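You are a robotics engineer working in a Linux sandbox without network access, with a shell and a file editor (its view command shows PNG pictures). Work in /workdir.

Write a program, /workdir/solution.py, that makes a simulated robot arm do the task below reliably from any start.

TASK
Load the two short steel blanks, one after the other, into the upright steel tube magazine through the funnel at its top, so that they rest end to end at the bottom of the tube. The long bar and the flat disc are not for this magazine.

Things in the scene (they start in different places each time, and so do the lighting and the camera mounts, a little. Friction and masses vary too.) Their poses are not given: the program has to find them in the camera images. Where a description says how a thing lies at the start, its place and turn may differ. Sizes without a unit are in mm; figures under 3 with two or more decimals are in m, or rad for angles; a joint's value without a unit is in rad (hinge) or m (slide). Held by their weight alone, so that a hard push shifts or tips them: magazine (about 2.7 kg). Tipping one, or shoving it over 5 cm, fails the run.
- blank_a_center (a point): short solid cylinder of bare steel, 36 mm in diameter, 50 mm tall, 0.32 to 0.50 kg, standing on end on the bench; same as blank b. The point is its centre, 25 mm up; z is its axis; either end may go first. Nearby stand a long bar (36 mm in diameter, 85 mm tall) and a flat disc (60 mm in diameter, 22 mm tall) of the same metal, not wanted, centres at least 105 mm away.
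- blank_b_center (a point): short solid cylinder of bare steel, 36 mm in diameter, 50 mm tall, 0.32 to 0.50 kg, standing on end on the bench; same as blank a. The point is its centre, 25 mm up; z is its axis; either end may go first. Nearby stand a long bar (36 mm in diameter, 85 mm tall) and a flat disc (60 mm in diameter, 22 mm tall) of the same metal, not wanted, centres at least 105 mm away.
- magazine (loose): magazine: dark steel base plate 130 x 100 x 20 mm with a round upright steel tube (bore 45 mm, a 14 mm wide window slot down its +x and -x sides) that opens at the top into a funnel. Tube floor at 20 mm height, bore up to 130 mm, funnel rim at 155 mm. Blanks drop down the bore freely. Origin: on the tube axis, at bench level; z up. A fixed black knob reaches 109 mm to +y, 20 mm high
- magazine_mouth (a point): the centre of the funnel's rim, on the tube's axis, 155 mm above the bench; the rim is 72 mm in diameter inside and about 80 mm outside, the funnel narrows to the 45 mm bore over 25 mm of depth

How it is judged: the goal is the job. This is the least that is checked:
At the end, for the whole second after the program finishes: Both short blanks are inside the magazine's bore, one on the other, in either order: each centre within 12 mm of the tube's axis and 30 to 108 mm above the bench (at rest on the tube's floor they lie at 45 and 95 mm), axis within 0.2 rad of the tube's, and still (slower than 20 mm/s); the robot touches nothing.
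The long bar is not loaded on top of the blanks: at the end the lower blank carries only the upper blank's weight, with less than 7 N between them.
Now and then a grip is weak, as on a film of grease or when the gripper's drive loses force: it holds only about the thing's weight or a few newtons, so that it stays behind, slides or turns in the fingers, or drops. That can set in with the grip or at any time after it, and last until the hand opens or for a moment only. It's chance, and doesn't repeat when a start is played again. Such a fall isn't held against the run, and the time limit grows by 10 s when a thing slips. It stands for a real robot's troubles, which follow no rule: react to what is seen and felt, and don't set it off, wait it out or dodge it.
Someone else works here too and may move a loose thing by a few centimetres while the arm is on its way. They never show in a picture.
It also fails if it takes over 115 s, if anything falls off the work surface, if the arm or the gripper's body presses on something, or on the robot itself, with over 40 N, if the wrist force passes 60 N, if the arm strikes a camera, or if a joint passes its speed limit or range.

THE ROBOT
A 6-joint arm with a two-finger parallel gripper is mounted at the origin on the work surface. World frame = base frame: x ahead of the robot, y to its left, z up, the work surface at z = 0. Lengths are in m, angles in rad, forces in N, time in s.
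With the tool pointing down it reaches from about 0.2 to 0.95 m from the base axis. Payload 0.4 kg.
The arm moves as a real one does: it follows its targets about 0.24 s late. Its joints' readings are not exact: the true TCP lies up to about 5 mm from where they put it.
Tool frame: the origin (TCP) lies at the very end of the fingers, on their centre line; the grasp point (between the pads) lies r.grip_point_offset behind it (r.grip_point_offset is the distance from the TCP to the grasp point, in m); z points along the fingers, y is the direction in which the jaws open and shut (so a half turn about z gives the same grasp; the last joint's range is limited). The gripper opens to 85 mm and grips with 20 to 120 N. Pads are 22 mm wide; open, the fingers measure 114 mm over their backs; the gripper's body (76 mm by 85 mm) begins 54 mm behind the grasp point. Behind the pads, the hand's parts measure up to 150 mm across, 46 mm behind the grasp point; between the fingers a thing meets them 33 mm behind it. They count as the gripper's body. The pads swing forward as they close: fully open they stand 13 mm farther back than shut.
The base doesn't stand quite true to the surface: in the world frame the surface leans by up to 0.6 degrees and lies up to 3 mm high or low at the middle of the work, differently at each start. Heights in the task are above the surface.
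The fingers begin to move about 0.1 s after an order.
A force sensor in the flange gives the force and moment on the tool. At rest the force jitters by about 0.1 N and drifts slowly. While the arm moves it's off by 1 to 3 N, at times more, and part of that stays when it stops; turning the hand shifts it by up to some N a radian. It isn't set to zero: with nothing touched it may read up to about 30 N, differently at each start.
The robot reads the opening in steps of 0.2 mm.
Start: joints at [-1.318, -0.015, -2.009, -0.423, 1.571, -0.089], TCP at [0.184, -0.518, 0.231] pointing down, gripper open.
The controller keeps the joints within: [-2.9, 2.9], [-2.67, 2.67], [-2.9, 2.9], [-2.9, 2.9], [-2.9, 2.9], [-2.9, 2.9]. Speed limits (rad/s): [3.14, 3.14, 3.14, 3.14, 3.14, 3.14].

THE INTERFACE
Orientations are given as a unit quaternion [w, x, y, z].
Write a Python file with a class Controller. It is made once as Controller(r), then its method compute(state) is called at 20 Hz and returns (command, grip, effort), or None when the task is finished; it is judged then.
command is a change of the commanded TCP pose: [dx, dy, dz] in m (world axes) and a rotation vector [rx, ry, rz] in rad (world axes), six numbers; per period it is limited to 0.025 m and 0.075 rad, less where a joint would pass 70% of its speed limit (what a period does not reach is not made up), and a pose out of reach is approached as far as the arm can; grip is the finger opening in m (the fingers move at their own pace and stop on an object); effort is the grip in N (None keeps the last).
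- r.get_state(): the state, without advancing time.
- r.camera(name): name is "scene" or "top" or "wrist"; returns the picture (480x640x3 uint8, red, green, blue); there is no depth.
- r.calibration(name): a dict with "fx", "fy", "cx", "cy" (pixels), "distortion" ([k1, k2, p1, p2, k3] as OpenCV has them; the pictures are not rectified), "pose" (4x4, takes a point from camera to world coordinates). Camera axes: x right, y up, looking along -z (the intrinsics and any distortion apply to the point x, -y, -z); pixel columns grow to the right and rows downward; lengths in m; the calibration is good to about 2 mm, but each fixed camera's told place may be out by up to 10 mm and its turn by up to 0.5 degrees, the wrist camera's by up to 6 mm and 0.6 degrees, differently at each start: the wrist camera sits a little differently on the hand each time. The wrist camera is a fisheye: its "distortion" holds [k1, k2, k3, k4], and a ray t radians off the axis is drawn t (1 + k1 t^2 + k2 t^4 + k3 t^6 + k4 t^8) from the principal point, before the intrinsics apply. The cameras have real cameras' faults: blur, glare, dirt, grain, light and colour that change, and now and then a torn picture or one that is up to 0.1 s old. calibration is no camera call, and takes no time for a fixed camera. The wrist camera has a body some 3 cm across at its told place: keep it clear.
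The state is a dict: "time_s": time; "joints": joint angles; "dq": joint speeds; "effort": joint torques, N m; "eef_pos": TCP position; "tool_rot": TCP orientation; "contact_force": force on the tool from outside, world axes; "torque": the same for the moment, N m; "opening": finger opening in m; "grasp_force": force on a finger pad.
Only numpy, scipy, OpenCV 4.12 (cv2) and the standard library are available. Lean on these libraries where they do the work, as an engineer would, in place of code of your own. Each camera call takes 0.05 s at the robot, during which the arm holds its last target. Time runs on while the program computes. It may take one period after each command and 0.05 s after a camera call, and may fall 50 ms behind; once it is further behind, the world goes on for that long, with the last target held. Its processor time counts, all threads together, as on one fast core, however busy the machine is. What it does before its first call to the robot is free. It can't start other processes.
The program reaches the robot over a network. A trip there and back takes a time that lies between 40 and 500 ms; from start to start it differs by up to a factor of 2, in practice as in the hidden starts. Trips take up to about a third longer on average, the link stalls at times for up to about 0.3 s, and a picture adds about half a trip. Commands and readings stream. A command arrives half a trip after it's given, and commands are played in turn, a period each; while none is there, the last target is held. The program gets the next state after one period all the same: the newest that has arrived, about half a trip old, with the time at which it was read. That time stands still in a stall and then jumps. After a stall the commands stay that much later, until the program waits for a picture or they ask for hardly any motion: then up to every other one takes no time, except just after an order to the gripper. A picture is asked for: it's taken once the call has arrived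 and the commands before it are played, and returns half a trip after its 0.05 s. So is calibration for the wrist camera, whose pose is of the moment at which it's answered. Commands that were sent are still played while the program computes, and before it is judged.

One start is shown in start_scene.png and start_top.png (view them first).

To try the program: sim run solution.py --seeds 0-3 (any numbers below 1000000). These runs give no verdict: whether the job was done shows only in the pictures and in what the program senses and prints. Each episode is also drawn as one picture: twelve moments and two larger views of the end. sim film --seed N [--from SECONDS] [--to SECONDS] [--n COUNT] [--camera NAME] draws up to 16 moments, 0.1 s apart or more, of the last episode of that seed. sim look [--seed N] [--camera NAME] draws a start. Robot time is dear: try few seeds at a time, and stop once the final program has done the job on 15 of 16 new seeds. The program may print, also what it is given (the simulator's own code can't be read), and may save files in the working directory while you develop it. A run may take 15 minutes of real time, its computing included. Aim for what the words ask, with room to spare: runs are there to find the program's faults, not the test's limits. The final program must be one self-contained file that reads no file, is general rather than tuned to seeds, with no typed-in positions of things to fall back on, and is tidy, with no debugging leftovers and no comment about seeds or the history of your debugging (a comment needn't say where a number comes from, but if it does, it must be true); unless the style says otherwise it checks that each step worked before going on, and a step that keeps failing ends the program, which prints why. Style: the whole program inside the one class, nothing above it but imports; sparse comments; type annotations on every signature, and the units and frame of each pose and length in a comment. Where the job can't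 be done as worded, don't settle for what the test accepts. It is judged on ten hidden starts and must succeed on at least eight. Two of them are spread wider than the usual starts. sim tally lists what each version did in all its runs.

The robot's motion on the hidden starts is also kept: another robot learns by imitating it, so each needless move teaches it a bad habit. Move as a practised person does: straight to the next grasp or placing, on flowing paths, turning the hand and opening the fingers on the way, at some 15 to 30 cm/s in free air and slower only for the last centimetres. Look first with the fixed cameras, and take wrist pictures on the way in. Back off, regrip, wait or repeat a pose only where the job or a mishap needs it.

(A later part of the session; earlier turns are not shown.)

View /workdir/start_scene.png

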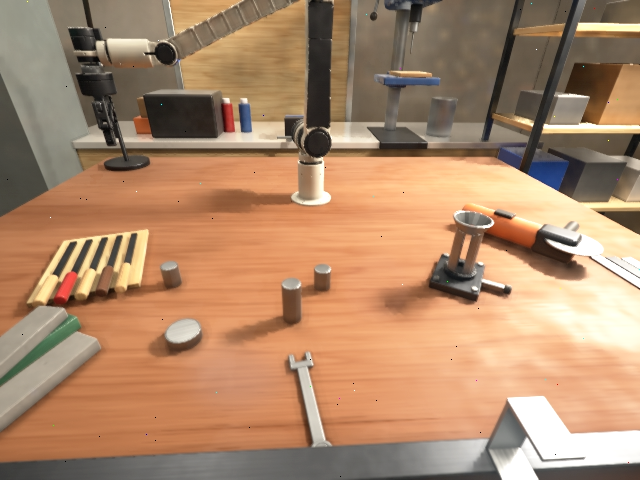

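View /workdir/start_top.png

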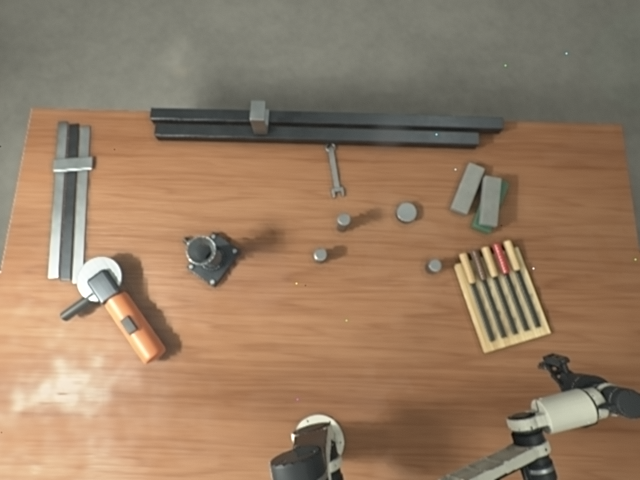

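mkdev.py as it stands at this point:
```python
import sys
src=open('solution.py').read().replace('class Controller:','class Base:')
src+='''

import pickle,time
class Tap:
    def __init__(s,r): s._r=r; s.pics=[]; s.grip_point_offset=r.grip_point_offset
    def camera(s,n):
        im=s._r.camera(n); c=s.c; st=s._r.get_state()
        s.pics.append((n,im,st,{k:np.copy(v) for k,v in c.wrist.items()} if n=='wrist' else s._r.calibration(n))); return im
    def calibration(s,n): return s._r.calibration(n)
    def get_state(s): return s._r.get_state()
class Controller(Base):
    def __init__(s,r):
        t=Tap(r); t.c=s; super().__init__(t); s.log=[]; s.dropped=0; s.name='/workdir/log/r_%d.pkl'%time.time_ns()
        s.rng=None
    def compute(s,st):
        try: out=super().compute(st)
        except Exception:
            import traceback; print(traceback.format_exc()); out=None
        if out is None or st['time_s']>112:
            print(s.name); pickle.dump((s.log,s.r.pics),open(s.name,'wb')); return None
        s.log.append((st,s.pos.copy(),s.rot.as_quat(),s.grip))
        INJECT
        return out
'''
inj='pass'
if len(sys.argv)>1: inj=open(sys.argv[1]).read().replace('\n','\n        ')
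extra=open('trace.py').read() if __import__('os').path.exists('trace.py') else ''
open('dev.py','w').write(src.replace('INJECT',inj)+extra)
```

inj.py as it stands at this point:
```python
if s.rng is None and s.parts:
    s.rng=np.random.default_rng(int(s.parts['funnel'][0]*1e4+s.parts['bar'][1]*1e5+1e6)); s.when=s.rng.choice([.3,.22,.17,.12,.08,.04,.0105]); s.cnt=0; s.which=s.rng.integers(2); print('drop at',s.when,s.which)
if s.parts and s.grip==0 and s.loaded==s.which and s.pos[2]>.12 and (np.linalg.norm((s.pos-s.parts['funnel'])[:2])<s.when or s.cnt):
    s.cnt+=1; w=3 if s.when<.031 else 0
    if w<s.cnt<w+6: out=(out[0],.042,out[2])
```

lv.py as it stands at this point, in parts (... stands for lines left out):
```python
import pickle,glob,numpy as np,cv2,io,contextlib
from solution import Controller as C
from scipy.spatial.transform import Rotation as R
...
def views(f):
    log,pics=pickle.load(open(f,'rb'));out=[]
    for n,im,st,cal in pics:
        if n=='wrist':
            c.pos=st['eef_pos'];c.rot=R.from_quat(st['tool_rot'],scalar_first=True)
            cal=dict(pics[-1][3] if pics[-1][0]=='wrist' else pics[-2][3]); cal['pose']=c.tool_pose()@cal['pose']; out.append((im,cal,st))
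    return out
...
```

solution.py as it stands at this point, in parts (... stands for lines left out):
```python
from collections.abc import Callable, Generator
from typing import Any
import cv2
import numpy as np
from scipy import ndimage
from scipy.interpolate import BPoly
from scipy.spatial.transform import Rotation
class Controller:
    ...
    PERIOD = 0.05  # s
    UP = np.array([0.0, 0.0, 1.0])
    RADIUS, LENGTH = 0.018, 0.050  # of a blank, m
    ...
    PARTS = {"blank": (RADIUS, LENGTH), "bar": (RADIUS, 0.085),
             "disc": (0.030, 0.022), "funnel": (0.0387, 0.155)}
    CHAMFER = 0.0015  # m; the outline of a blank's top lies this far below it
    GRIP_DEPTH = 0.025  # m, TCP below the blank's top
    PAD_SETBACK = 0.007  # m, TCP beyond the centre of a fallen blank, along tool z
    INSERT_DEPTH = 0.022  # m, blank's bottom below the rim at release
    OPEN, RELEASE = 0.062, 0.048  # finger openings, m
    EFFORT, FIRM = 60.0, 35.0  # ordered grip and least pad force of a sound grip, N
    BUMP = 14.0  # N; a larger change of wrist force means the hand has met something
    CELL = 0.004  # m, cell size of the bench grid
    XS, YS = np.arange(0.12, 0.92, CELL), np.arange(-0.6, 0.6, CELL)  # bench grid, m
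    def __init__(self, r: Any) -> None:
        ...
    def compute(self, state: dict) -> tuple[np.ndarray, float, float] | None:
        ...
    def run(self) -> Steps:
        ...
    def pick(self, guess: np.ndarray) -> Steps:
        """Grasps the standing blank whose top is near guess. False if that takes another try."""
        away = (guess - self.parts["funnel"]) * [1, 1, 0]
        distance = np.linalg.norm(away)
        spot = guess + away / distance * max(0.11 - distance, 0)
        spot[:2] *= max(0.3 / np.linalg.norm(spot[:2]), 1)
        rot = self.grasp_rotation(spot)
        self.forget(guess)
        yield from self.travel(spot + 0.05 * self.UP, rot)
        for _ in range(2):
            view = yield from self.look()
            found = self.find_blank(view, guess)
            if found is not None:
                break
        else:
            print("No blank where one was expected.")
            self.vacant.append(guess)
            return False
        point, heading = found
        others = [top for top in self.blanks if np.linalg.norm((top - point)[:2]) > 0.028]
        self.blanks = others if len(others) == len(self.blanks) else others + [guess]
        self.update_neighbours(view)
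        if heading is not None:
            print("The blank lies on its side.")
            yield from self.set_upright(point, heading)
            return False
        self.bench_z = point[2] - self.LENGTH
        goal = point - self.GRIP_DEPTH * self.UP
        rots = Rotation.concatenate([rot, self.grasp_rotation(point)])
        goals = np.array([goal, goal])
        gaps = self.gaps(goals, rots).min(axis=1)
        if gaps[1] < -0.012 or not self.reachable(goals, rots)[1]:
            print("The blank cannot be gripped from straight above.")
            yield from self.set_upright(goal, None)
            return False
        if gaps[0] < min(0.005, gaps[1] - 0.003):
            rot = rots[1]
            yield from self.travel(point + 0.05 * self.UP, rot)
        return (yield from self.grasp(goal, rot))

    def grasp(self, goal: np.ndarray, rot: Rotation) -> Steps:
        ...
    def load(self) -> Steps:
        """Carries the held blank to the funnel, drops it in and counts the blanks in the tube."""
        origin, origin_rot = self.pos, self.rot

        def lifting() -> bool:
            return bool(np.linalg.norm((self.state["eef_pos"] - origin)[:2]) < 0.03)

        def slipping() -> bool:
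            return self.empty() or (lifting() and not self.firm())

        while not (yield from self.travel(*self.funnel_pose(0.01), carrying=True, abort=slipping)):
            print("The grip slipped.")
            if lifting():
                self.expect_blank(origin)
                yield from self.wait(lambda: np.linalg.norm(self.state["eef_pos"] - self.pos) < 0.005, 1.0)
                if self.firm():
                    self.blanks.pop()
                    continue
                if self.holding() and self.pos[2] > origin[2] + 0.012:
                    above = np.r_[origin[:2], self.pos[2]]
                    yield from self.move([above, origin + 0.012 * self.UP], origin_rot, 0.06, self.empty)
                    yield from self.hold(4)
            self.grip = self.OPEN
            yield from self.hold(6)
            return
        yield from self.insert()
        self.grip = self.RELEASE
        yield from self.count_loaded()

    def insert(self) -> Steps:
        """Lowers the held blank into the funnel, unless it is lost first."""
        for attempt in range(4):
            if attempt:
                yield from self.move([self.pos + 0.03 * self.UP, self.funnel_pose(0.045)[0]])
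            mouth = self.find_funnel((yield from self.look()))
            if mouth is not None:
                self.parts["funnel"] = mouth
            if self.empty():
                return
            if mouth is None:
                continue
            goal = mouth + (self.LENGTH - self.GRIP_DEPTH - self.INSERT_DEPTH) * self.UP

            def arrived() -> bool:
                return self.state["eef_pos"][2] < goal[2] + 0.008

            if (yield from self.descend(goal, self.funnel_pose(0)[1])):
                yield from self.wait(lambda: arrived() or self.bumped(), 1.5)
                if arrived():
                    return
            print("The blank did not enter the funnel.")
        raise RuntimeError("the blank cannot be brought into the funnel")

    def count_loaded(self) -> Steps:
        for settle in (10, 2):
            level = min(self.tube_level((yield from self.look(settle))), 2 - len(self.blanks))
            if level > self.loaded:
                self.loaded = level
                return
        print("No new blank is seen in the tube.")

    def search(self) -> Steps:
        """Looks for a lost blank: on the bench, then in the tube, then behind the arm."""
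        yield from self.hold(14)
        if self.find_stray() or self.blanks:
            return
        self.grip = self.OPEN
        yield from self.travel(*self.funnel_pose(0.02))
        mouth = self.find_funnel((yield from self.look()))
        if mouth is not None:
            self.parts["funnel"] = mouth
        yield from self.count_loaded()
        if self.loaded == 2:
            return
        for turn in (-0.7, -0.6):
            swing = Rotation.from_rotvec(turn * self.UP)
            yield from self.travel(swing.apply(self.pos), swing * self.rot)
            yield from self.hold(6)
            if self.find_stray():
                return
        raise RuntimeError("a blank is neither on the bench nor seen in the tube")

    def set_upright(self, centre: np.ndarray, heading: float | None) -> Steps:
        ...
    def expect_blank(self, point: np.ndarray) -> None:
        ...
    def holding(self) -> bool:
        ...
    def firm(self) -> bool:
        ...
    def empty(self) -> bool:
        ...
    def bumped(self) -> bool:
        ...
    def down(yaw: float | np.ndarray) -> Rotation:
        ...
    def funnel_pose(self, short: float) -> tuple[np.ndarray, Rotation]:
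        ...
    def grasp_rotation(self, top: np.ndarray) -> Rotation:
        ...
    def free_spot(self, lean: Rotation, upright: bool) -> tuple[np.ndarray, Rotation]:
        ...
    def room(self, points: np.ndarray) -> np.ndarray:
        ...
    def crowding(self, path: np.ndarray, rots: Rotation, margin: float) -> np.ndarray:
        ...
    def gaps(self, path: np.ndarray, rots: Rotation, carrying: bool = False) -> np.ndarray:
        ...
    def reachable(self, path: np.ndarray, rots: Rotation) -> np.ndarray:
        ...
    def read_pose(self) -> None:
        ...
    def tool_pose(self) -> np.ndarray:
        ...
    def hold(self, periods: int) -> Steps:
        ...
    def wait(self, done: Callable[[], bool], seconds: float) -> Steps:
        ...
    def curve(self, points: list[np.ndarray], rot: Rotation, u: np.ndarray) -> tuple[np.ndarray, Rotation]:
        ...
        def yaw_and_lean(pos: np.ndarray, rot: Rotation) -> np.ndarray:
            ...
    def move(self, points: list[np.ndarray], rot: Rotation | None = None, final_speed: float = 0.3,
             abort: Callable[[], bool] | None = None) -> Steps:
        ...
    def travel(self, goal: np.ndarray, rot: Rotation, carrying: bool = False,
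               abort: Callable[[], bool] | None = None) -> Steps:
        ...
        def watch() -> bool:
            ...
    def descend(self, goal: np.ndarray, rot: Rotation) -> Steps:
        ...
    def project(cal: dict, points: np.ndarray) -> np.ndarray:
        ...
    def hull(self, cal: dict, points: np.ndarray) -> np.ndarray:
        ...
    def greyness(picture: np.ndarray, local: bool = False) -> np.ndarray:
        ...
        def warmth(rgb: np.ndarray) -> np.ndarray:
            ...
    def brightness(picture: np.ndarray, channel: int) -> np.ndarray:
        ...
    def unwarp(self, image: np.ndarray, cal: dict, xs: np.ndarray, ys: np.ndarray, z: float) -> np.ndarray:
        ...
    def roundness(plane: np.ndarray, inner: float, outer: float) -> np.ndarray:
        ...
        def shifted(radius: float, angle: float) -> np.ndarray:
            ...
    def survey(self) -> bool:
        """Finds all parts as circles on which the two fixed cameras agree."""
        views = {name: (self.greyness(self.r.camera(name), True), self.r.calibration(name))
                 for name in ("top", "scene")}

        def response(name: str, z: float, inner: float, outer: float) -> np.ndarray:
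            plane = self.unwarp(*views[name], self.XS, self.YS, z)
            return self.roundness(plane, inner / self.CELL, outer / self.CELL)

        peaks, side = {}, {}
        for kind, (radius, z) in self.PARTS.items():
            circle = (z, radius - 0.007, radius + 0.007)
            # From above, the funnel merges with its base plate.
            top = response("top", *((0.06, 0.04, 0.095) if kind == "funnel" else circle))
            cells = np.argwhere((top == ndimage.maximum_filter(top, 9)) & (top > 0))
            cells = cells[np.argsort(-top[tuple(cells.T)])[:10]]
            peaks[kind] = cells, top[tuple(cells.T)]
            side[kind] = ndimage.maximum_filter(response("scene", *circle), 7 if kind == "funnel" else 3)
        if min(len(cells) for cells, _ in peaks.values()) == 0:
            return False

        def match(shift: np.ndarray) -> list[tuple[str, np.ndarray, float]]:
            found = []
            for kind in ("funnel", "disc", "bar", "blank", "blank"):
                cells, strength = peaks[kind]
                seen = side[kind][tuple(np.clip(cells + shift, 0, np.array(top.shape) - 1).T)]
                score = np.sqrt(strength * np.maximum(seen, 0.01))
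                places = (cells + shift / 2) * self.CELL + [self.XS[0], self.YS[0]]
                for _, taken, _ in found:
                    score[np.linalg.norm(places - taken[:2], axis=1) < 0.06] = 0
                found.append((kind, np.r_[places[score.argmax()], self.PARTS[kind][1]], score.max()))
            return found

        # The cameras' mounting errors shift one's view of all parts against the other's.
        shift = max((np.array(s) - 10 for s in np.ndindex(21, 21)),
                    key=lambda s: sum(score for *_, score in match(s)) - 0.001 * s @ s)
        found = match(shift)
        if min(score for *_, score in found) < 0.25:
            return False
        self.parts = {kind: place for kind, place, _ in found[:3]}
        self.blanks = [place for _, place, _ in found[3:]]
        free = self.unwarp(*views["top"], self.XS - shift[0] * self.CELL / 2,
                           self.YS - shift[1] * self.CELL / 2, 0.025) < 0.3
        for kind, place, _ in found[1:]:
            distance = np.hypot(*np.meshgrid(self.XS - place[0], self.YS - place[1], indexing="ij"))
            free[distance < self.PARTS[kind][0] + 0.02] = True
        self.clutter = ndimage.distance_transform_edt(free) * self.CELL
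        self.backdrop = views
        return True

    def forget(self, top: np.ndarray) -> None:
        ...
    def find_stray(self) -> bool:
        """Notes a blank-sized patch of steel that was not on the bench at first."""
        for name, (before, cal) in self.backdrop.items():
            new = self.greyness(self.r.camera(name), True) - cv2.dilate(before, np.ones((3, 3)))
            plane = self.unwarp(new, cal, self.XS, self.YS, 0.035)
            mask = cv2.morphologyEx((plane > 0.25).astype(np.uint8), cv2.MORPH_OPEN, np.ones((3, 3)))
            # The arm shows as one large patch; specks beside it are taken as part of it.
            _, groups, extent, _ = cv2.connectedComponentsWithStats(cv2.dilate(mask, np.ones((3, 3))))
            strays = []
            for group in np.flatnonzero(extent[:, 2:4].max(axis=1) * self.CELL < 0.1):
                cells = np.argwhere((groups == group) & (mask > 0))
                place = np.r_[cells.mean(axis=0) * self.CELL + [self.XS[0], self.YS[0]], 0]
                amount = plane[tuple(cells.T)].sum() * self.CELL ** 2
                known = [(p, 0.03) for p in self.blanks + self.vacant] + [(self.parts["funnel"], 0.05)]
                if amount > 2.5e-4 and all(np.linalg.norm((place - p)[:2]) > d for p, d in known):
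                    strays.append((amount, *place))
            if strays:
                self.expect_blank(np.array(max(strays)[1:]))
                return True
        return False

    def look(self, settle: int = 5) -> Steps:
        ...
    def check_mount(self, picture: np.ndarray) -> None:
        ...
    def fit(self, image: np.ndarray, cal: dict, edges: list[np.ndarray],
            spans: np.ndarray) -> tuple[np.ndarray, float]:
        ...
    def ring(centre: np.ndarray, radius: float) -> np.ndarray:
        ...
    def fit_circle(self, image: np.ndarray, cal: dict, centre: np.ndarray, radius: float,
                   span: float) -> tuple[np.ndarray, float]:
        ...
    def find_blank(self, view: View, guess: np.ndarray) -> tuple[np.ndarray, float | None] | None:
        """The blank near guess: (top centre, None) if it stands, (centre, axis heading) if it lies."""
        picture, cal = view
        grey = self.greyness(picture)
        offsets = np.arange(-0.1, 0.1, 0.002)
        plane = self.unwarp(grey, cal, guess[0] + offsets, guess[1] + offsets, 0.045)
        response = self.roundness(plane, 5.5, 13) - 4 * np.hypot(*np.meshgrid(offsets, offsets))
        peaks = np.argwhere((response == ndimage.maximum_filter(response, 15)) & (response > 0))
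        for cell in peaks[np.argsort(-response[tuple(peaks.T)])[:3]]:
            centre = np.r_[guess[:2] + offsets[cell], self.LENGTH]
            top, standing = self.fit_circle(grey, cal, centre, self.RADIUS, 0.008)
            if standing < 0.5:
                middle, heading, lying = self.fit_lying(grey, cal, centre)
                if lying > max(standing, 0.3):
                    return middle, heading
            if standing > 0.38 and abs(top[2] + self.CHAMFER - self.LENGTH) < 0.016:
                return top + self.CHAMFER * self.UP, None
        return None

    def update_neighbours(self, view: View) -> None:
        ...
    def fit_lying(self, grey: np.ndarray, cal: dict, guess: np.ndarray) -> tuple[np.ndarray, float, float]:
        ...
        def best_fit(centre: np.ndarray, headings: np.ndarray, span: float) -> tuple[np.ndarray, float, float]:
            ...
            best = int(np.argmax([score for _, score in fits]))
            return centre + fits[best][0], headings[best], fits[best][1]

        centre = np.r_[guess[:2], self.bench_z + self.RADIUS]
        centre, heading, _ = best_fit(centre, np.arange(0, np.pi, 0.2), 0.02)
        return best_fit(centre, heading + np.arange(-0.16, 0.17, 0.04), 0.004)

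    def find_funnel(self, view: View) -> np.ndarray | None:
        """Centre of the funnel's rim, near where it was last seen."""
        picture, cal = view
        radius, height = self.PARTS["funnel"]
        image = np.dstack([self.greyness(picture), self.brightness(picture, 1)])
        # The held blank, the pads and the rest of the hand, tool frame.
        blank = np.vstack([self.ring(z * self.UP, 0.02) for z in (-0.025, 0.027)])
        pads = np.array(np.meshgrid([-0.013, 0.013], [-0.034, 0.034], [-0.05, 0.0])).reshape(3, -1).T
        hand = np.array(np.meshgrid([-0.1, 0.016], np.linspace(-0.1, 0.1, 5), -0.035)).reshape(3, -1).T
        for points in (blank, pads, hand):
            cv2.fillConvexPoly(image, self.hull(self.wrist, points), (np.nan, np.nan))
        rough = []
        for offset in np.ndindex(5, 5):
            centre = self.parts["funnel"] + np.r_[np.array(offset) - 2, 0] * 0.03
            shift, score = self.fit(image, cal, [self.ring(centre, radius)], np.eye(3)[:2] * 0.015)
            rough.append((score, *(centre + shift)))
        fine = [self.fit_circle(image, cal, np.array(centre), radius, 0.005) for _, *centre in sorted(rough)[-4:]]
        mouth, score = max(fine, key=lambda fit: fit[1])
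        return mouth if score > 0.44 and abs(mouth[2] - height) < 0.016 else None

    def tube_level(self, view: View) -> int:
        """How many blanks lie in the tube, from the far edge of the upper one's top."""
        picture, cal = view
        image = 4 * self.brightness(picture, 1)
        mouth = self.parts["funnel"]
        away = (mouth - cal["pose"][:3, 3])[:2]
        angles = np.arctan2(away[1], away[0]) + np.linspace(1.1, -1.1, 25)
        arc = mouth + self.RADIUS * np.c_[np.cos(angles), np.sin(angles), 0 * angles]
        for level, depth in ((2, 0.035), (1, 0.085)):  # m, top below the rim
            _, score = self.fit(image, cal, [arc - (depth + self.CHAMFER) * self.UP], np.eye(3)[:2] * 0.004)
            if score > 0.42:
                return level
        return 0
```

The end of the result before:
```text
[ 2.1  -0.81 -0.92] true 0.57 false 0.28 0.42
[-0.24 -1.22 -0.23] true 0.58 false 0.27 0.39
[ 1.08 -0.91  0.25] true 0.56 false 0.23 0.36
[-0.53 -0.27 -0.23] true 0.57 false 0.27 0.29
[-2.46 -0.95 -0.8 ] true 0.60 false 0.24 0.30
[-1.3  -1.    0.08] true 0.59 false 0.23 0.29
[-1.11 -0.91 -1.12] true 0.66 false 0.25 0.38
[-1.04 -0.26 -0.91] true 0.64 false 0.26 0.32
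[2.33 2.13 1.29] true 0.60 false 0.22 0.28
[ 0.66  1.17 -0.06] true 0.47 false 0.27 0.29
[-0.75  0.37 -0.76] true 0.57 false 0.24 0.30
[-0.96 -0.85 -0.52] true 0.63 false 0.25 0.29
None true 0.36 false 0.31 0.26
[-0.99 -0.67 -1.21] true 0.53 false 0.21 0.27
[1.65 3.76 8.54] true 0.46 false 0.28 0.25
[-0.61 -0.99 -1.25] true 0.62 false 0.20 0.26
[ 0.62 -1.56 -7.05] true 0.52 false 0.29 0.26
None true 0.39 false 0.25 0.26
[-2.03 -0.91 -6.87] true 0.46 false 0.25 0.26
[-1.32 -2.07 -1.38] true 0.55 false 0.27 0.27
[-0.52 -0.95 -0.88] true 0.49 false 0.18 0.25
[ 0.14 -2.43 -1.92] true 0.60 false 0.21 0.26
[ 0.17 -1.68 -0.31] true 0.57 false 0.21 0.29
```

```bash
cd /workdir; python3 - <<'E'
s=open('solution.py').read()
def rep(a,b):
    global s
    assert s.count(a)==1,a
    s=s.replace(a,b)
a=s.index("        rough = []\n"); b=s.index("    def tube_level")
s=s[:a]+'''        for tiles in (1, 5):
            rough = []
            for offset in np.ndindex(tiles, tiles):
                centre = self.parts["funnel"] + np.r_[np.array(offset) - tiles // 2, 0] * 0.03
                shift, score = self.fit(image, cal, [self.ring(centre, radius)], np.eye(3)[:2] * 0.015)
                rough.append((score, *(centre + shift)))
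            fine = [self.fit_circle(image, cal, np.array(centre), radius, 0.005) for _, *centre in sorted(rough)[-4:]]
            mouth, score = max(fine, key=lambda fit: fit[1])
            if score > least_score and abs(mouth[2] - height) < 0.016:
                self.parts["funnel"] = mouth
                return True
        return False

'''+s[b:]
rep('''    def find_funnel(self, view: View) -> np.ndarray | None:
        """Centre of the funnel's rim, near where it was last seen."""''','''    def find_funnel(self, view: View, least_score: float) -> bool:
        """Updates the centre of the funnel's rim, searching outward from where it was last seen."""''')
rep('''            mouth = self.find_funnel((yield from self.look()))
            if mouth is not None:
                self.parts["funnel"] = mouth
            if self.empty():
                return
            if mouth is None:
                continue
            goal = mouth + (''','''            found = self.find_funnel((yield from self.look()), 0.38 if attempt else 0.47)
            if self.empty():
                return
            if not found:
                continue
            goal = self.parts["funnel"] + (''')
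rep('''        mouth = self.find_funnel((yield from self.look()))
        if mouth is not None:
            self.parts["funnel"] = mouth
        yield from self.count_loaded()
''','''        if self.find_funnel((yield from self.look()), 0.38):
            yield from self.count_loaded()
''')
rep("lying > max(standing, 0.3)","lying > max(0.85 * standing, 0.27)")
rep("for *_, score in found) < 0.25","for *_, score in found) < 0.2")
open('solution.py','w').write(s)
E
python3 - <<'E'
s=open('/workdir/inj.py').read().replace("[.3,.22,.17,.12,.08,.04,.0105]","[.0105,.02,.05,.2]").replace("s.rng.choice([.0105,.02,.05,.2])","[.0105,.02,.05,.2][int(s.rng.integers(1000))%4]")
open('/workdir/inj.py','w').write(s)
E
python3 mkdev.py inj.py; sim run dev.py --seeds 30-37 | grep -v drawn
```

```text
seed 30: ran (36.43 s, 0.18 s of it while the program computed)
  peaks (forces smoothed over 0.04 s; joint_speed as a share of its limit): {'wrist_N': 8.8, 'joint_speed': 0.33}
  printed:
    drop at 0.2 0
      4.7 find_blank ([ 0.374 -0.308  0.045], None) [0.59] 
      4.7 grasp ([ 0.374 -0.308  0.02 ], [-38.   0. 180.])
    The grip slipped.
      10.9 find_stray True [] ([ 0.56  -0.084  0.05 ], [0.389 0.088 0.045])
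      14.1 find_blank ([0.393 0.087 0.042], None) [0.57] 
      14.1 grasp ([0.393 0.087 0.017], [ 13.   0. 180.])
      19.1 find_funnel True [0.55 0.61] 
      22.0 tube_level 1 [0.19 0.83] 
      25.2 find_blank ([ 0.553 -0.089  0.044], None) [0.58] 
      25.2 grasp ([ 0.553 -0.089  0.019], [ -9.   0. 180.])
      30.9 find_funnel True [0.61 0.61] 
      33.8 tube_level 2 [0.77] 
    Both blanks are in the magazine.
    /workdir/log/r_1799218840529296120.pkl
seed 31: ran (58.58 s, 0.49 s of it while the program computed)
  peaks (forces smoothed over 0.04 s; joint_speed as a share of its limit): {'wrist_N': 6.33, 'joint_speed': 0.29}; upsets: ['blank_a was moved 18 mm at 3.4 s']
  printed:
    drop at 0.02 0
      4.6 find_blank ([ 0.5   -0.099  0.047], None) [0.5] 
      4.6 grasp ([ 0.5   -0.099  0.022], [-13.   0. 180.])
      9.7 find_funnel True [0.54 0.54] 
      10.6 tube_level 1 [0.08 0.58] 
      13.1 find_blank None [0.19 0.19 0.18] 
      13.9 find_blank None [0.19 0.19 0.19] 
    No blank where one was expected.
      14.6 find_stray False [] ()
      18.2 find_funnel True [0.51 0.51] 
      19.2 tube_level 1 [0.06 0.64] 
      19.7 tube_level 1 [0.06 0.64] 
    No new blank is seen in the tube.
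      22.1 find_stray True [] ([ 0.138 -0.317  0.047])
      26.0 find_blank None [0.03 0.03 0.03] 
      26.9 find_blank None [0.02 0.02 0.02] 
    No blank where one was expected.
      27.7 find_stray False [] ()
      32.5 find_funnel True [0.5  0.51] 
      33.5 tube_level 1 [0.06 0.65] 
      34.1 tube_level 1 [0.05 0.64] 
    No new blank is seen in the tube.
      36.5 find_stray False [] ()
      39.8 find_stray True [] ([ 0.395 -0.583  0.047])
      42.3 find_blank None [] 
      43.1 find_blank None [] 
    No blank where one was expected.
      43.8 find_stray False [] ()
      48.9 find_funnel True [0.52 0.52] 
      50.0 tube_level 1 [0.06 0.64] 
      50.5 tube_level 1 [0.07 0.64] 
    No new blank is seen in the tube.
      52.9 find_stray False [] ()
      56.1 find_stray False [] ()
    Stopped: a blank is neither on the bench nor seen in the tube.
    /workdir/log/r_1799218840702516862.pkl
seed 32: ran (63.48 s, 0.17 s of it while the program computed)
  peaks (forces smoothed over 0.04 s; joint_speed as a share of its limit): {'wrist_N': 7.61, 'joint_speed': 0.44}
  printed:
    drop at 0.2 0
      4.3 find_blank ([ 0.436 -0.248  0.049], None) [0.58] 
      4.3 grasp ([ 0.436 -0.248  0.024], [-29.   0. 180.])
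    The grip slipped.
      10.0 find_blank ([ 0.431 -0.247  0.047], None) [0.58] 
      10.0 grasp ([ 0.431 -0.247  0.022], [-30.   0. 180.])
    The grip slipped.
      15.7 find_stray True [] ([ 0.478 -0.124  0.05 ], [0.455 0.08  0.047])
      18.6 find_blank ([0.453 0.062 0.015], 0.32) [0.29 0.27 0.25] 
    The blank lies on its side.
      19.9 grasp ([0.453 0.062 0.008], [ 18.   0. 180.])
      21.9 free_spot ([0.436 0.061 0.01 ], [  98.    0. -180.])  
      29.7 find_blank ([0.434 0.063 0.015], 1.72) [0.35 0.31 0.29] 
    The blank lies on its side.
      32.4 grasp ([0.435 0.058 0.01 ], [-81. -45. 180.])
      34.4 free_spot ([0.459 0.103 0.019], [-78.  45. 180.])  
      42.5 find_blank ([0.46  0.095 0.046], None) [0.56] 
      42.5 grasp ([0.46  0.095 0.021], [ 13.   0. 180.])
      47.1 find_funnel True [0.59 0.59] 
      49.6 tube_level 0 [0.17 0.41] 
      50.1 tube_level 1 [0.2  0.43] 
      53.2 find_blank ([ 0.479 -0.137  0.049], None) [0.57] 
      53.2 grasp ([ 0.479 -0.137  0.024], [-15.   0. 180.])
      58.5 find_funnel True [0.61 0.61] 
      61.0 tube_level 2 [0.64] 
    Both blanks are in the magazine.
    /workdir/log/r_1799218840248923934.pkl
seed 33: ran (23.42 s, 0.14 s of it while the program computed)
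  peaks (forces smoothed over 0.04 s; joint_speed as a share of its limit): {'wrist_N': 6.39, 'joint_speed': 0.24}; upsets: ['blank_a was moved 18 mm at 14.0 s']
  printed:
    drop at 0.0105 1
      4.3 find_blank ([ 0.492 -0.303  0.045], None) [0.59] 
      4.3 grasp ([ 0.492 -0.303  0.02 ], [-32.   0. 180.])
      9.9 find_funnel True [0.57 0.6 ] 
      12.5 tube_level 1 [0.16 0.5 ] 
      15.0 find_blank ([ 0.522 -0.007  0.044], None) [0.58] 
      15.0 grasp ([ 0.522 -0.007  0.019], [ -0.   0. 180.])
      19.9 find_funnel True [0.59 0.6 ] 
      20.9 tube_level 2 [0.73] 
    Both blanks are in the magazine.
    /workdir/log/r_1799218840242258788.pkl
seed 34: ran (24.42 s, 0.23 s of it while the program computed)
  peaks (forces smoothed over 0.04 s; joint_speed as a share of its limit): {'wrist_N': 9.15, 'joint_speed': 0.3}
  printed:
    drop at 0.0105 1
      4.3 find_blank ([ 0.484 -0.243  0.044], None) [0.6] 
      4.3 grasp ([ 0.484 -0.243  0.019], [-27.   0. 180.])
      10.1 find_funnel True [0.57 0.59] 
      12.7 tube_level 1 [0.23 0.52] 
      15.8 find_blank ([ 0.42  -0.028  0.043], None) [0.6] 
      15.8 grasp ([ 0.42  -0.028  0.018], [ -5.   0. 180.])
      20.9 find_funnel True [0.61 0.61] 
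      22.0 tube_level 2 [0.72] 
    Both blanks are in the magazine.
    /workdir/log/r_1799218918955668020.pkl
seed 35: ran (24.57 s, 0.28 s of it while the program computed)
  peaks (forces smoothed over 0.04 s; joint_speed as a share of its limit): {'wrist_N': 6.24, 'joint_speed': 0.25}; upsets: ['blank_a was moved 22 mm at 3.3 s']
  printed:
    drop at 0.02 0
      4.8 find_blank ([ 0.537 -0.286  0.045], None) [0.59] 
      4.8 grasp ([ 0.537 -0.286  0.02 ], [-27.   0. 180.])
      10.3 find_funnel True [0.59 0.59] 
      11.4 tube_level 1 [0.05 0.63] 
      14.2 find_blank ([ 0.628 -0.137  0.047], None) [0.6] 
      14.2 grasp ([ 0.628 -0.137  0.022], [-53.   0. 180.])
      19.5 find_funnel True [0.6  0.61] 
      22.0 tube_level 2 [0.66] 
    Both blanks are in the magazine.
    /workdir/log/r_1799218956122711286.pkl
seed 36: ran (24.62 s, 0.12 s of it while the program computed)
  peaks (forces smoothed over 0.04 s; joint_speed as a share of its limit): {'wrist_N': 6.16, 'joint_speed': 0.18}
  printed:
    drop at 0.02 1
      5.1 find_blank ([ 0.624 -0.18   0.047], None) [0.59] 
      5.1 grasp ([ 0.624 -0.18   0.022], [-16.   0. 180.])
      10.2 find_funnel True [0.58 0.58] 
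      12.9 tube_level 1 [0.12 0.7 ] 
      15.8 find_blank ([ 0.689 -0.12   0.045], None) [0.59] 
      15.8 grasp ([ 0.689 -0.12   0.02 ], [ -9.   0. 180.])
      20.9 find_funnel True [0.58 0.58] 
      22.1 tube_level 2 [0.77] 
    Both blanks are in the magazine.
    /workdir/log/r_1799218993252595039.pkl
seed 37: ran (72.26 s, 0.33 s of it while the program computed)
  peaks (forces smoothed over 0.04 s; joint_speed as a share of its limit): {'wrist_N': 8.0, 'joint_speed': 0.4}
  printed:
    drop at 0.05 0
      4.7 find_blank ([ 0.568 -0.327  0.049], None) [0.64] 
      4.7 grasp ([ 0.568 -0.327  0.024], [-29.   0. 180.])
      10.8 find_funnel True [0.6  0.62] 
      11.9 tube_level 0 [0.05 0.14] 
      12.7 tube_level 0 [0.04 0.14] 
    No new blank is seen in the tube.
      13.4 find_stray True [] ([ 0.616 -0.182  0.05 ], [ 0.552 -0.126  0.049])
      17.0 find_blank ([ 0.547 -0.131  0.017], 2.00) [0.37 0.34 0.31] 
    The blank lies on its side.
      19.0 grasp ([ 0.547 -0.131  0.01 ], [ -65.    0. -180.])
      21.0 free_spot ([ 0.481 -0.138  0.012], [-106.    0.  180.])  
      27.9 find_blank ([ 0.481 -0.137  0.017], 1.32) [0.32 0.3  0.28] 
    The blank lies on its side.
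      30.4 grasp ([ 0.48  -0.142  0.012], [-104.  -45. -180.])
      32.4 free_spot ([ 0.395 -0.109  0.021], [-106.   45.  180.])  
      40.5 find_blank ([ 0.392 -0.113  0.046], None) [0.62] 
      40.5 grasp ([ 0.392 -0.113  0.021], [-15.   0. 180.])
      45.7 find_funnel True [0.61 0.61] 
      48.3 tube_level 0 [0.18 0.28] 
      49.1 tube_level 0 [0.18 0.3 ] 
    No new blank is seen in the tube.
      49.8 find_stray True [] ([ 0.616 -0.182  0.05 ], [0.132 0.419 0.046])
      54.3 find_blank None [0.07 0.07 0.08] 
      55.2 find_blank None [0.07 0.07 0.08] 
    No blank where one was expected.
      56.0 find_stray False [] ([ 0.616 -0.182  0.05 ])
      61.6 find_blank ([ 0.605 -0.188  0.046], None) [0.61] 
      61.6 grasp ([ 0.605 -0.188  0.021], [-16.   0. 180.])
      67.1 find_funnel True [0.61 0.62] 
      69.7 tube_level 2 [0.57] 
    Both blanks are in the magazine.
    /workdir/log/r_1799219010328781832.pkl
8 run
```

```bash
cd /workdir; mkdir -p log/e; mv log/r_* log/e; cat > dbg.py <<'E'
from lv import *
np.set_printoptions(precision=3)
class Rb:
    k=0
    def __init__(s,p): s.p=p
    def camera(s,n): return [x for x in s.p if x[0]==n][s.k][1]
    def calibration(s,n): return [x for x in s.p if x[0]==n][0][3]
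if __name__=='__main__':
  f='log/e/r_1799218840702516862.pkl'
  log,pics=pickle.load(open(f,'rb')); c.r=Rb(pics); c.survey(); print(c.parts,c.blanks); print([(p[0],round(p[2]['time_s'],1)) for p in pics])
  ims=[]
  for n in ('top','scene'):
    im=c.r.camera(n).copy()
    for k,t in list(c.parts.items())+[('blank',b) for b in c.blanks]: cv2.polylines(im,[np.int32(c.project(c.r.calibration(n),c.ring(t,c.PARTS[k][0]+.008)))],True,(0,255,0) if k=='blank' else (255,0,0))
    ims.append(im)
  V=views(f); ims.append(V[3][0])
  ims+=[[p for p in pics if p[0]==n][2][1] for n in('top','scene')]
  f='log/e/r_1799219010328781832.pkl'; log,pics=pickle.load(open(f,'rb'))
  ims.append([p for p in pics if p[0]=='top' and p[2]['time_s']>49][0][1])
  cv2.imwrite('z.png',np.vstack([np.hstack(ims[:3]),np.hstack(ims[3:])])[...,::-1])
  log,pics=pickle.load(open('log/e/r_1799218840242258788.pkl','rb')); st=min(log,key=lambda l:abs(l[0]['time_s']-14))[0]; print(st['time_s'],st['eef_pos']-[.522,-.007,.025])
E
python3 dbg.py
```

View /workdir/z.png

```text
{'funnel': array([0.574, 0.182, 0.155]), 'disc': array([ 0.566, -0.194,  0.022]), 'bar': array([ 0.454, -0.254,  0.085])} [array([ 0.574, -0.086,  0.05 ]), array([ 0.506, -0.114,  0.05 ])]
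[('top', 0.6), ('scene', 1.1), ('wrist', 4.6), ('wrist', 9.7), ('wrist', 10.6), ('wrist', 13.1), ('wrist', 13.9), ('top', 15.1), ('scene', 15.5), ('wrist', 18.2), ('wrist', 19.2), ('wrist', 19.7), ('top', 22.6), ('scene', 23.1), ('wrist', 26.0), ('wrist', 26.9), ('top', 28.2), ('scene', 28.7), ('wrist', 32.5), ('wrist', 33.5), ('wrist', 34.1), ('top', 37.0), ('scene', 37.5), ('top', 40.3), ('wrist', 42.3), ('wrist', 43.1), ('top', 44.2), ('scene', 44.7), ('wrist', 48.9), ('wrist', 50.0), ('wrist', 50.5), ('top', 53.4), ('scene', 53.9), ('top', 56.6), ('scene', 57.1)]
13.9917 [0.018 0.096 0.148]
```

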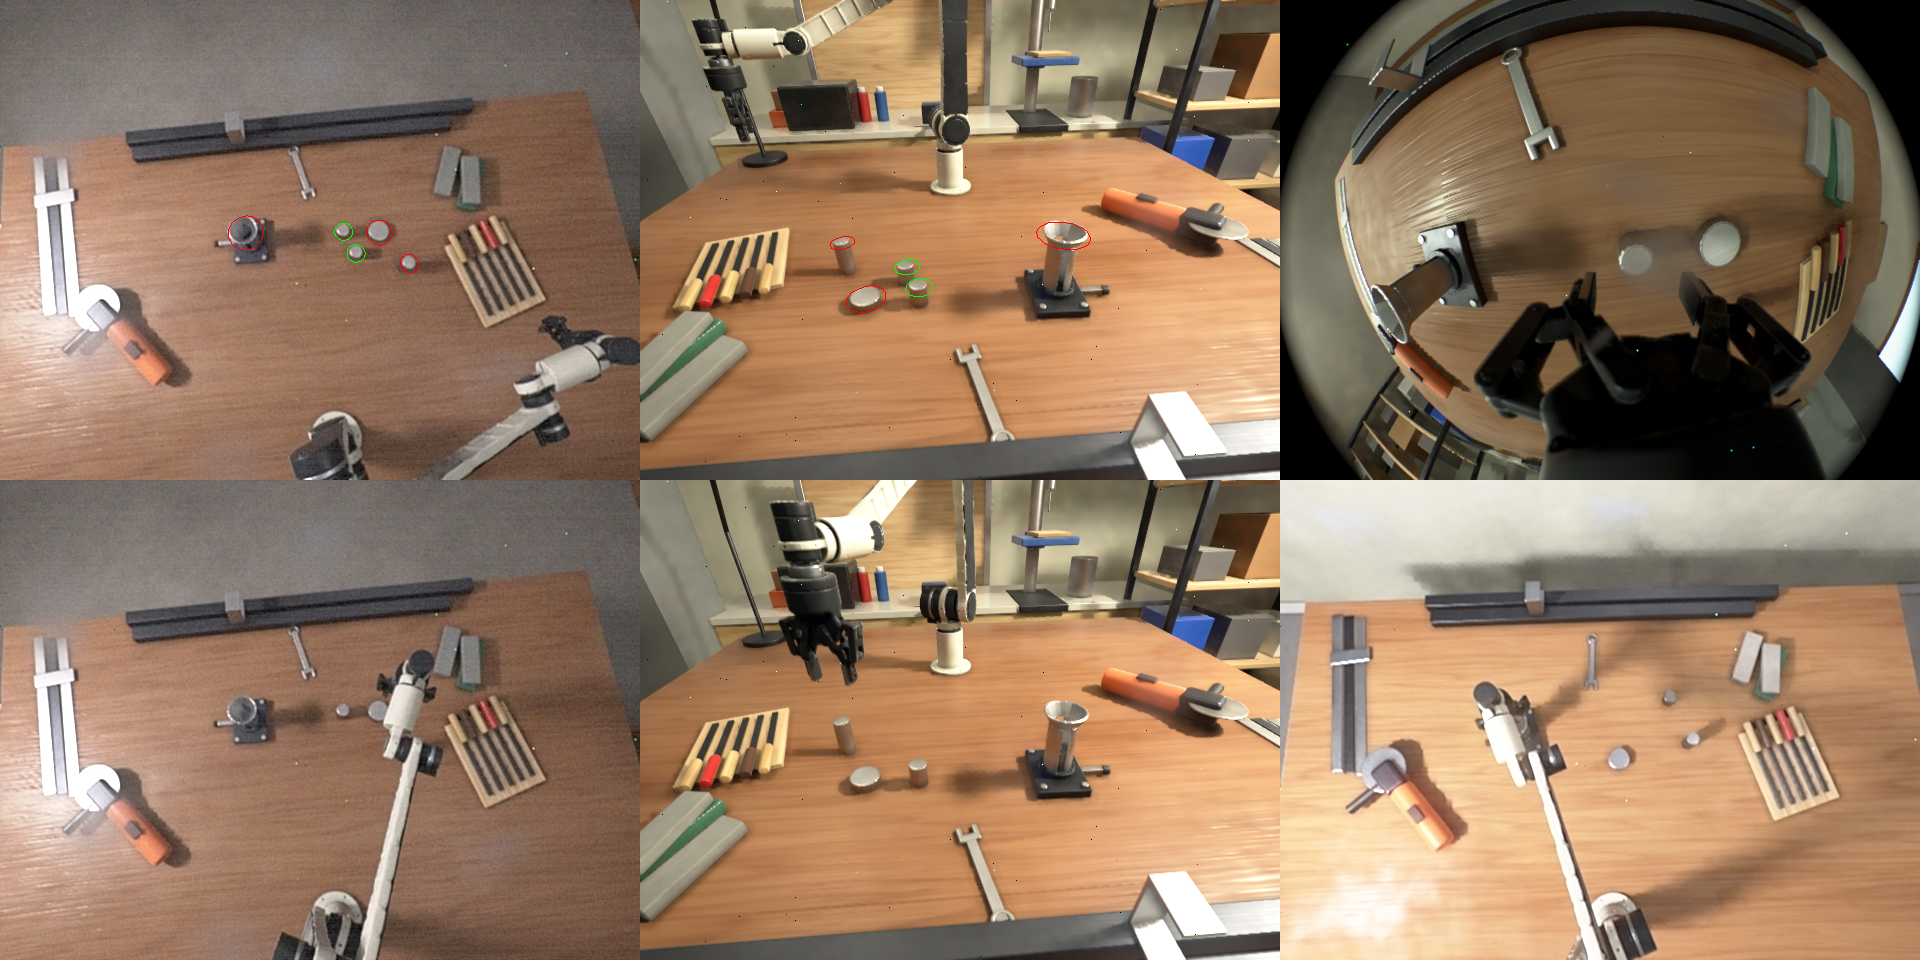

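```bash
cd /workdir; cat > dbg2.py <<'E'
from dbg import *
V=views('log/e/r_1799218840702516862.pkl'); row=[]
for k in (0,3):
    im,cal,st=V[k]; g=c.greyness(im)
    row+=[cv2.resize(im[200:320,290:410,::-1],(400,400),interpolation=cv2.INTER_CUBIC),cv2.cvtColor(np.uint8(cv2.resize(g[200:320,290:410],(400,400))*255),cv2.COLOR_GRAY2BGR)]
    p=np.array([.574,-.086,.05]) if k else np.array([.5,-.099,.05])
    print(c.fit_circle(g,cal,p,.018,.012),c.fit_lying(g,cal,p), c.fit_circle(np.dstack([g,c.brightness(im,2)]),cal,p,.018,.012))
rows=[np.hstack(row)];row=[]
for f in ('log/e/r_1799219010328781832.pkl','log/e/r_1799218840248923934.pkl','log/d/r_1799218537302074812.pkl','log/d/r_1799218537393326342.pkl'):
    im,cal,st=[v for v in views(f) if .145<v[2]['eef_pos'][2]<.175][0]; m=st['eef_pos']-[0,0,.003]
    x,y=(c.project(cal,m-[0,0,.04])-40).astype(int); cr=cv2.resize(im[y:y+80,x:x+80,::-1],(400,400),interpolation=cv2.INTER_CUBIC)
    for q in (c.project(cal,c.ring(m-[0,0,.0865],.018))[::2]-[x,y]+.5)*5: cv2.circle(cr,np.int32(q),1,(0,255,0),-1)
    row.append(cr)
cv2.imwrite('z.png',np.vstack(rows+[np.hstack(row)]))
E
python3 dbg2.py
```

View /workdir/z.png

```text
(array([ 0.513, -0.112,  0.031]), 0.2599649826685588) (array([ 0.522, -0.084,  0.018]), np.float64(1.36), 0.316076170314442) (array([ 0.511, -0.112,  0.044]), 0.348434050877889)
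(array([ 0.577, -0.07 ,  0.076]), 0.2959914803504944) (array([ 0.583, -0.071,  0.018]), np.float64(1.4800000000000002), 0.24097466468811035) (array([ 0.576, -0.07 ,  0.075]), 0.36733174324035645)
```

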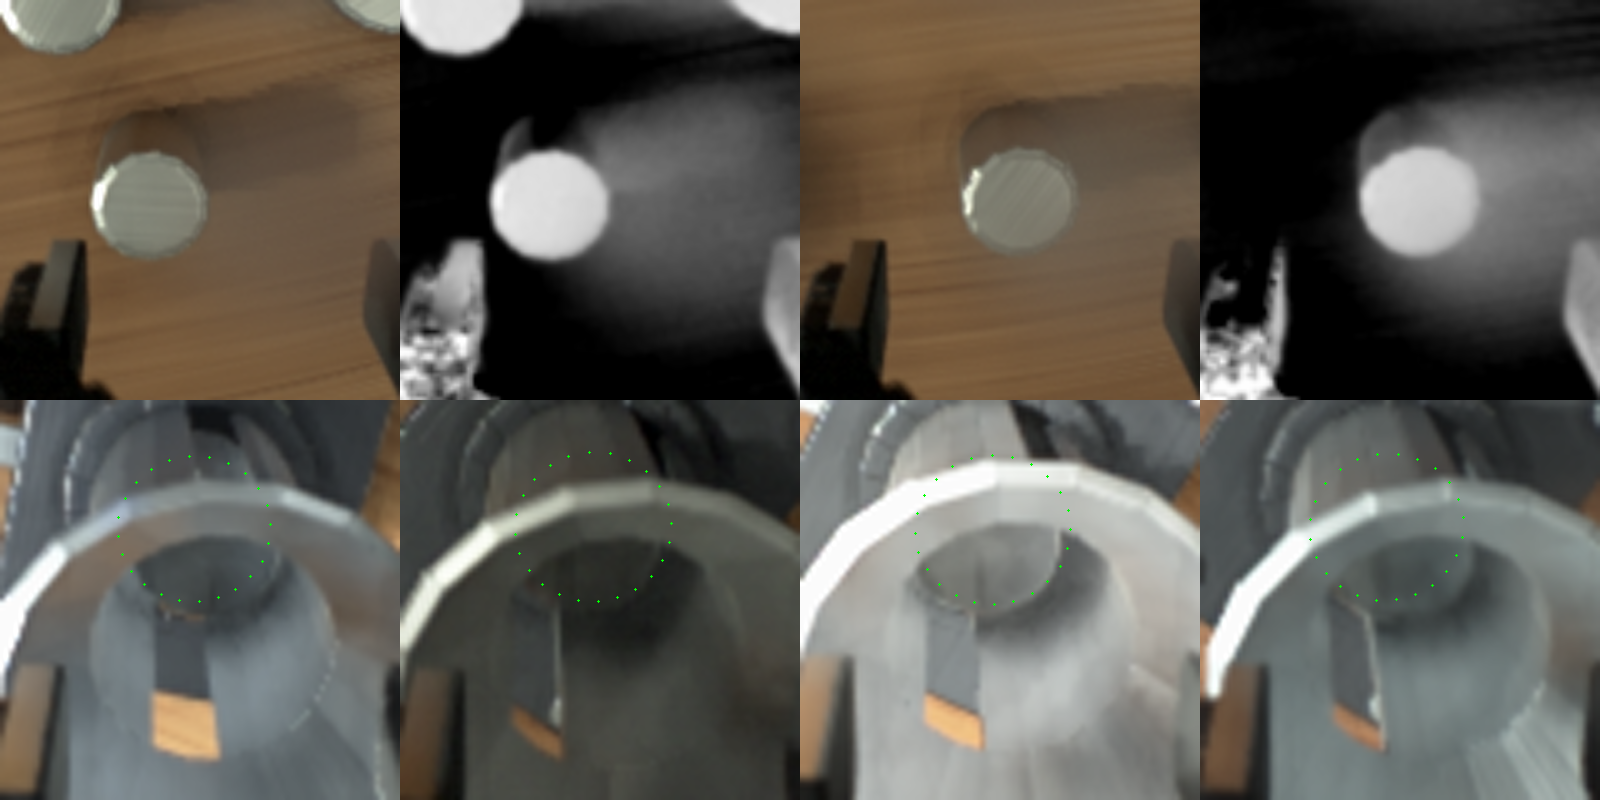

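```bash
cd /workdir; cat > dbg3.py <<'E'
from dbg import *
f='log/e/r_1799218840702516862.pkl'
V=views(f); log,pics=pickle.load(open(f,'rb')); print([p[3]['pose'][:3,3] for p in pics if p[0]=='wrist'][:2])
F=C.fit_circle
def G(s,*a):
    o=F(s,*a); print('  circle',a[2],o); return o
C.fit_circle=G
for k,p in ((0,[.506,-.114,.05]),(3,[.574,-.086,.05]),(4,[.574,-.086,.05])):
    im,cal,st=V[k]; print(st['eef_pos'],c.find_blank((im,cal),np.array(p)))
E
python3 dbg3.py
```

```text
[array([ 0.076, -0.016, -0.143]), array([ 0.074, -0.019, -0.145])]
  circle [ 0.492 -0.122  0.05 ] (array([ 0.509, -0.135,  0.026]), 0.213724414507548)
[ 0.505 -0.117  0.103] None
  circle [ 0.562 -0.096  0.05 ] (array([ 0.577, -0.108,  0.034]), 0.21898659070332846)
[ 0.574 -0.085  0.1  ] None
  circle [ 0.564 -0.088  0.05 ] (array([ 0.579, -0.1  ,  0.032]), 0.2138014237085978)
[ 0.574 -0.085  0.1  ] None
```

```bash
cd /workdir; sed -i "s/cal=dict(pics\[-1\]\[3\] if pics\[-1\]\[0\]=='wrist' else pics\[-2\]\[3\])/cal=dict([p for p in pics if p[0]=='wrist'][-1][3])/" lv.py; python3 dbg3.py
```

```text
[array([ 0.076, -0.016, -0.143]), array([ 0.074, -0.019, -0.145])]
  circle [ 0.504 -0.1    0.05 ] (array([ 0.5  , -0.099,  0.046]), 0.5029053688049316)
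[ 0.505 -0.117  0.103] (array([ 0.5  , -0.099,  0.047]), None)
  circle [ 0.57  -0.084  0.05 ] (array([ 0.566, -0.089,  0.045]), 0.36485711733500165)
[ 0.574 -0.085  0.1  ] None
  circle [ 0.568 -0.084  0.05 ] (array([ 0.566, -0.089,  0.046]), 0.3639858563741048)
[ 0.574 -0.085  0.1  ] None
```

```bash
cd /workdir; python3 - <<'E'
s=open('solution.py').read()
def rep(a,b):
    global s
    assert s.count(a)==1,a
    s=s.replace(a,b)
rep('''        yield from self.travel(spot + 0.05 * self.UP, rot)
        for _ in range(2):
''','''        # A second viewpoint gets round dirt on the lens or a finger in the way.
        for offset in ([0, 0, -0.05], [-0.055, 0, -0.08]):
            yield from self.travel(spot + rot.apply(offset), rot)
''')
rep("lying > max(0.85 * standing, 0.27)","lying > max(0.85 * standing, 0.25)")
rep("standing > 0.38 and","standing > 0.27 and")
rep('''        if gaps[0] < min(0.005, gaps[1] - 0.003):
            rot = rots[1]
''','''        if gaps[0] < min(0.005, gaps[1] - 0.003):
            rot = rots[1]
''')
rep('''        yield from self.insert()
        self.grip = self.RELEASE
        yield from self.count_loaded()
''','''        inserted = yield from self.insert()
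        self.grip = self.RELEASE
        yield from self.count_loaded(self.loaded + 1 if inserted else None)
''')
rep('''        """Lowers the held blank into the funnel, unless it is lost first."""
        for attempt in range(4):
            if attempt:
                yield from self.move([self.pos + 0.03 * self.UP, self.funnel_pose(0.045)[0]])
            found = self.find_funnel((yield from self.look()), 0.38 if attempt else 0.47)
            if self.empty():
                return
''','''        """Lowers the held blank into the funnel. False if it is lost first."""
        for short in (None, 0.045, 0.08, 0.03):
            if short:
                viewpoint = self.funnel_pose(short)[0]
                yield from self.move([np.r_[self.pos[:2], viewpoint[2]], viewpoint])
            found = self.find_funnel((yield from self.look()), 0.36 if short else 0.47)
            if self.empty():
                return False
''')
rep('''                if arrived():
                    return
''','''                if arrived():
                    return True
''')
rep('''    def count_loaded(self) -> Steps:
        for settle in (10, 2):
            level = min(self.tube_level((yield from self.look(settle))), 2 - len(self.blanks))
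''','''    def count_loaded(self, expected: int | None = None) -> Steps:
        for settle in (10, 2):
            level = min(self.tube_level((yield from self.look(settle)), expected), 2 - len(self.blanks))
''')
rep("def tube_level(self, view: View) -> int:","def tube_level(self, view: View, expected: int | None) -> int:")
rep("            if score > 0.42:\n","            # The edge is faint, so less of it will do for a blank just released in the funnel.\n            if score > (0.24 if level == expected else 0.42):\n")
rep('''            for group in np.flatnonzero(extent[:, 2:4].max(axis=1) * self.CELL < 0.1):
''','''            corner, size = extent[:, :2], extent[:, 2:4]
            whole = np.all((corner > 0) & (corner + size < mask.shape[::-1]), axis=1)
            for group in np.flatnonzero(whole & (size.max(axis=1) * self.CELL < 0.1)):
''')
open('solution.py','w').write(s)
E
python3 mkdev.py; sim run dev.py --seeds 31,37,40,41 | grep -v drawn; sed -n 60,125p solution.py
```

```text
seed 31: ran (24.17 s, 0.14 s of it while the program computed)
  peaks (forces smoothed over 0.04 s; joint_speed as a share of its limit): {'wrist_N': 6.26, 'joint_speed': 0.24}; upsets: ['blank_a was moved 18 mm at 3.4 s']
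  printed:
      4.5 find_blank ([ 0.5   -0.099  0.048], None) [0.5] 
      4.5 grasp ([ 0.5   -0.099  0.023], [-13.   0. 180.])
      9.6 find_funnel True [0.54 0.55] 
      12.0 tube_level 1 [0.1  0.37] 
      14.5 find_blank ([ 0.566 -0.088  0.046], None) [0.19 0.19 0.18] 
      14.5 grasp ([ 0.566 -0.088  0.021], [ -9.   0. 180.])
      19.3 find_funnel True [0.53 0.54] 
      21.7 tube_level 2 [0.46] 
    Both blanks are in the magazine.
    /workdir/log/r_1799219285177307480.pkl
seed 37: ran (27.58 s, 0.17 s of it while the program computed)
  peaks (forces smoothed over 0.04 s; joint_speed as a share of its limit): {'wrist_N': 5.85, 'joint_speed': 0.18}
  printed:
      4.7 find_blank ([ 0.568 -0.327  0.049], None) [0.64] 
      4.7 grasp ([ 0.568 -0.327  0.024], [-29.   0. 180.])
      10.8 find_funnel True [0.6  0.61] 
      13.5 tube_level 1 [0.17 0.41] 
      16.7 find_blank ([ 0.603 -0.188  0.044], None) [0.61] 
      16.7 grasp ([ 0.603 -0.188  0.019], [-16.   0. 180.])
      22.3 find_funnel True [0.62 0.62] 
      25.1 tube_level 2 [0.59] 
    Both blanks are in the magazine.
    /workdir/log/r_1799219285176015209.pkl
seed 40: ran (26.11 s, 0.2 s of it while the program computed)
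  peaks (forces smoothed over 0.04 s; joint_speed as a share of its limit): {'wrist_N': 6.39, 'joint_speed': 0.24}
  printed:
      4.6 find_blank ([ 0.396 -0.309  0.05 ], None) [0.61] 
      4.6 grasp ([ 0.396 -0.309  0.025], [-38.   0. 180.])
      10.3 find_funnel True [0.57 0.58] 
      13.2 tube_level 1 [0.2 0.8] 
      15.8 find_blank ([ 0.566 -0.079  0.048], None) [0.62] 
      15.8 grasp ([ 0.566 -0.079  0.023], [ -8.   0. 180.])
      20.8 find_funnel True [0.58 0.58] 
      23.5 tube_level 2 [0.55] 
    Both blanks are in the magazine.
    /workdir/log/r_1799219285769516011.pkl
seed 41: ran (24.62 s, 0.2 s of it while the program computed)
  peaks (forces smoothed over 0.04 s; joint_speed as a share of its limit): {'wrist_N': 6.24, 'joint_speed': 0.24}; upsets: ['blank_a was moved 15 mm at 3.8 s']
  printed:
      5.2 find_blank ([ 0.701 -0.141  0.051], None) [0.57] 
      5.2 grasp ([ 0.701 -0.141  0.026], [-10.   0. 180.])
      10.3 find_funnel True [0.6 0.6] 
      12.8 tube_level 1 [0.21 0.49] 
      15.1 find_blank ([0.539 0.038 0.047], None) [0.58] 
      15.1 grasp ([0.539 0.038 0.022], [  5.   0. 180.])
      19.7 find_funnel True [0.6 0.6] 
      22.1 tube_level 2 [0.62] 
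    Both blanks are in the magazine.
    /workdir/log/r_1799219285339702253.pkl
4 run
            print("Both blanks are in the magazine.")
        except RuntimeError as reason:
            print(f"Stopped: {reason}.")
        return None

    # ---- The job ----

    def run(self) -> Steps:
        self.wrist = dict(self.r.calibration("wrist"))
        self.read_pose()
        self.wrist["pose"] = np.linalg.inv(self.tool_pose()) @ self.wrist["pose"]
        if not any(self.survey() for _ in range(4)):
            raise RuntimeError("the fixed cameras do not show all the parts")
        for _ in range(12):
            if self.loaded + len(self.blanks) < 2:
                yield from self.search()
            if self.blanks:
                self.blanks.sort(key=lambda top: np.linalg.norm(top - self.pos))
                if (yield from self.pick(self.blanks.pop(0))):
                    yield from self.load()
            if self.loaded == 2:
                yield from self.move([self.pos + 0.05 * self.UP])
                return
        raise RuntimeError("picking and loading keep failing")

    def pick(self, guess: np.ndarray) -> Steps:
        """Grasps the standing blank whose top is near guess. False if that takes another try."""
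        away = (guess - self.parts["funnel"]) * [1, 1, 0]
        distance = np.linalg.norm(away)
        spot = guess + away / distance * max(0.11 - distance, 0)
        spot[:2] *= max(0.3 / np.linalg.norm(spot[:2]), 1)
        rot = self.grasp_rotation(spot)
        self.forget(guess)
        # A second viewpoint gets round dirt on the lens or a finger in the way.
        for offset in ([0, 0, -0.05], [-0.055, 0, -0.08]):
            yield from self.travel(spot + rot.apply(offset), rot)
            view = yield from self.look()
            found = self.find_blank(view, guess)
            if found is not None:
                break
        else:
            print("No blank where one was expected.")
            self.vacant.append(guess)
            return False
        point, heading = found
        others = [top for top in self.blanks if np.linalg.norm((top - point)[:2]) > 0.028]
        self.blanks = others if len(others) == len(self.blanks) else others + [guess]
        self.update_neighbours(view)
        if heading is not None:
            print("The blank lies on its side.")
            yield from self.set_upright(point, heading)
            return False
        self.bench_z = point[2] - self.LENGTH
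        goal = point - self.GRIP_DEPTH * self.UP
        rots = Rotation.concatenate([rot, self.grasp_rotation(point)])
        goals = np.array([goal, goal])
        gaps = self.gaps(goals, rots).min(axis=1)
        if gaps[1] < -0.012 or not self.reachable(goals, rots)[1]:
            print("The blank cannot be gripped from straight above.")
            yield from self.set_upright(goal, None)
            return False
        if gaps[0] < min(0.005, gaps[1] - 0.003):
            rot = rots[1]
            yield from self.travel(point + 0.05 * self.UP, rot)
        return (yield from self.grasp(goal, rot))
```

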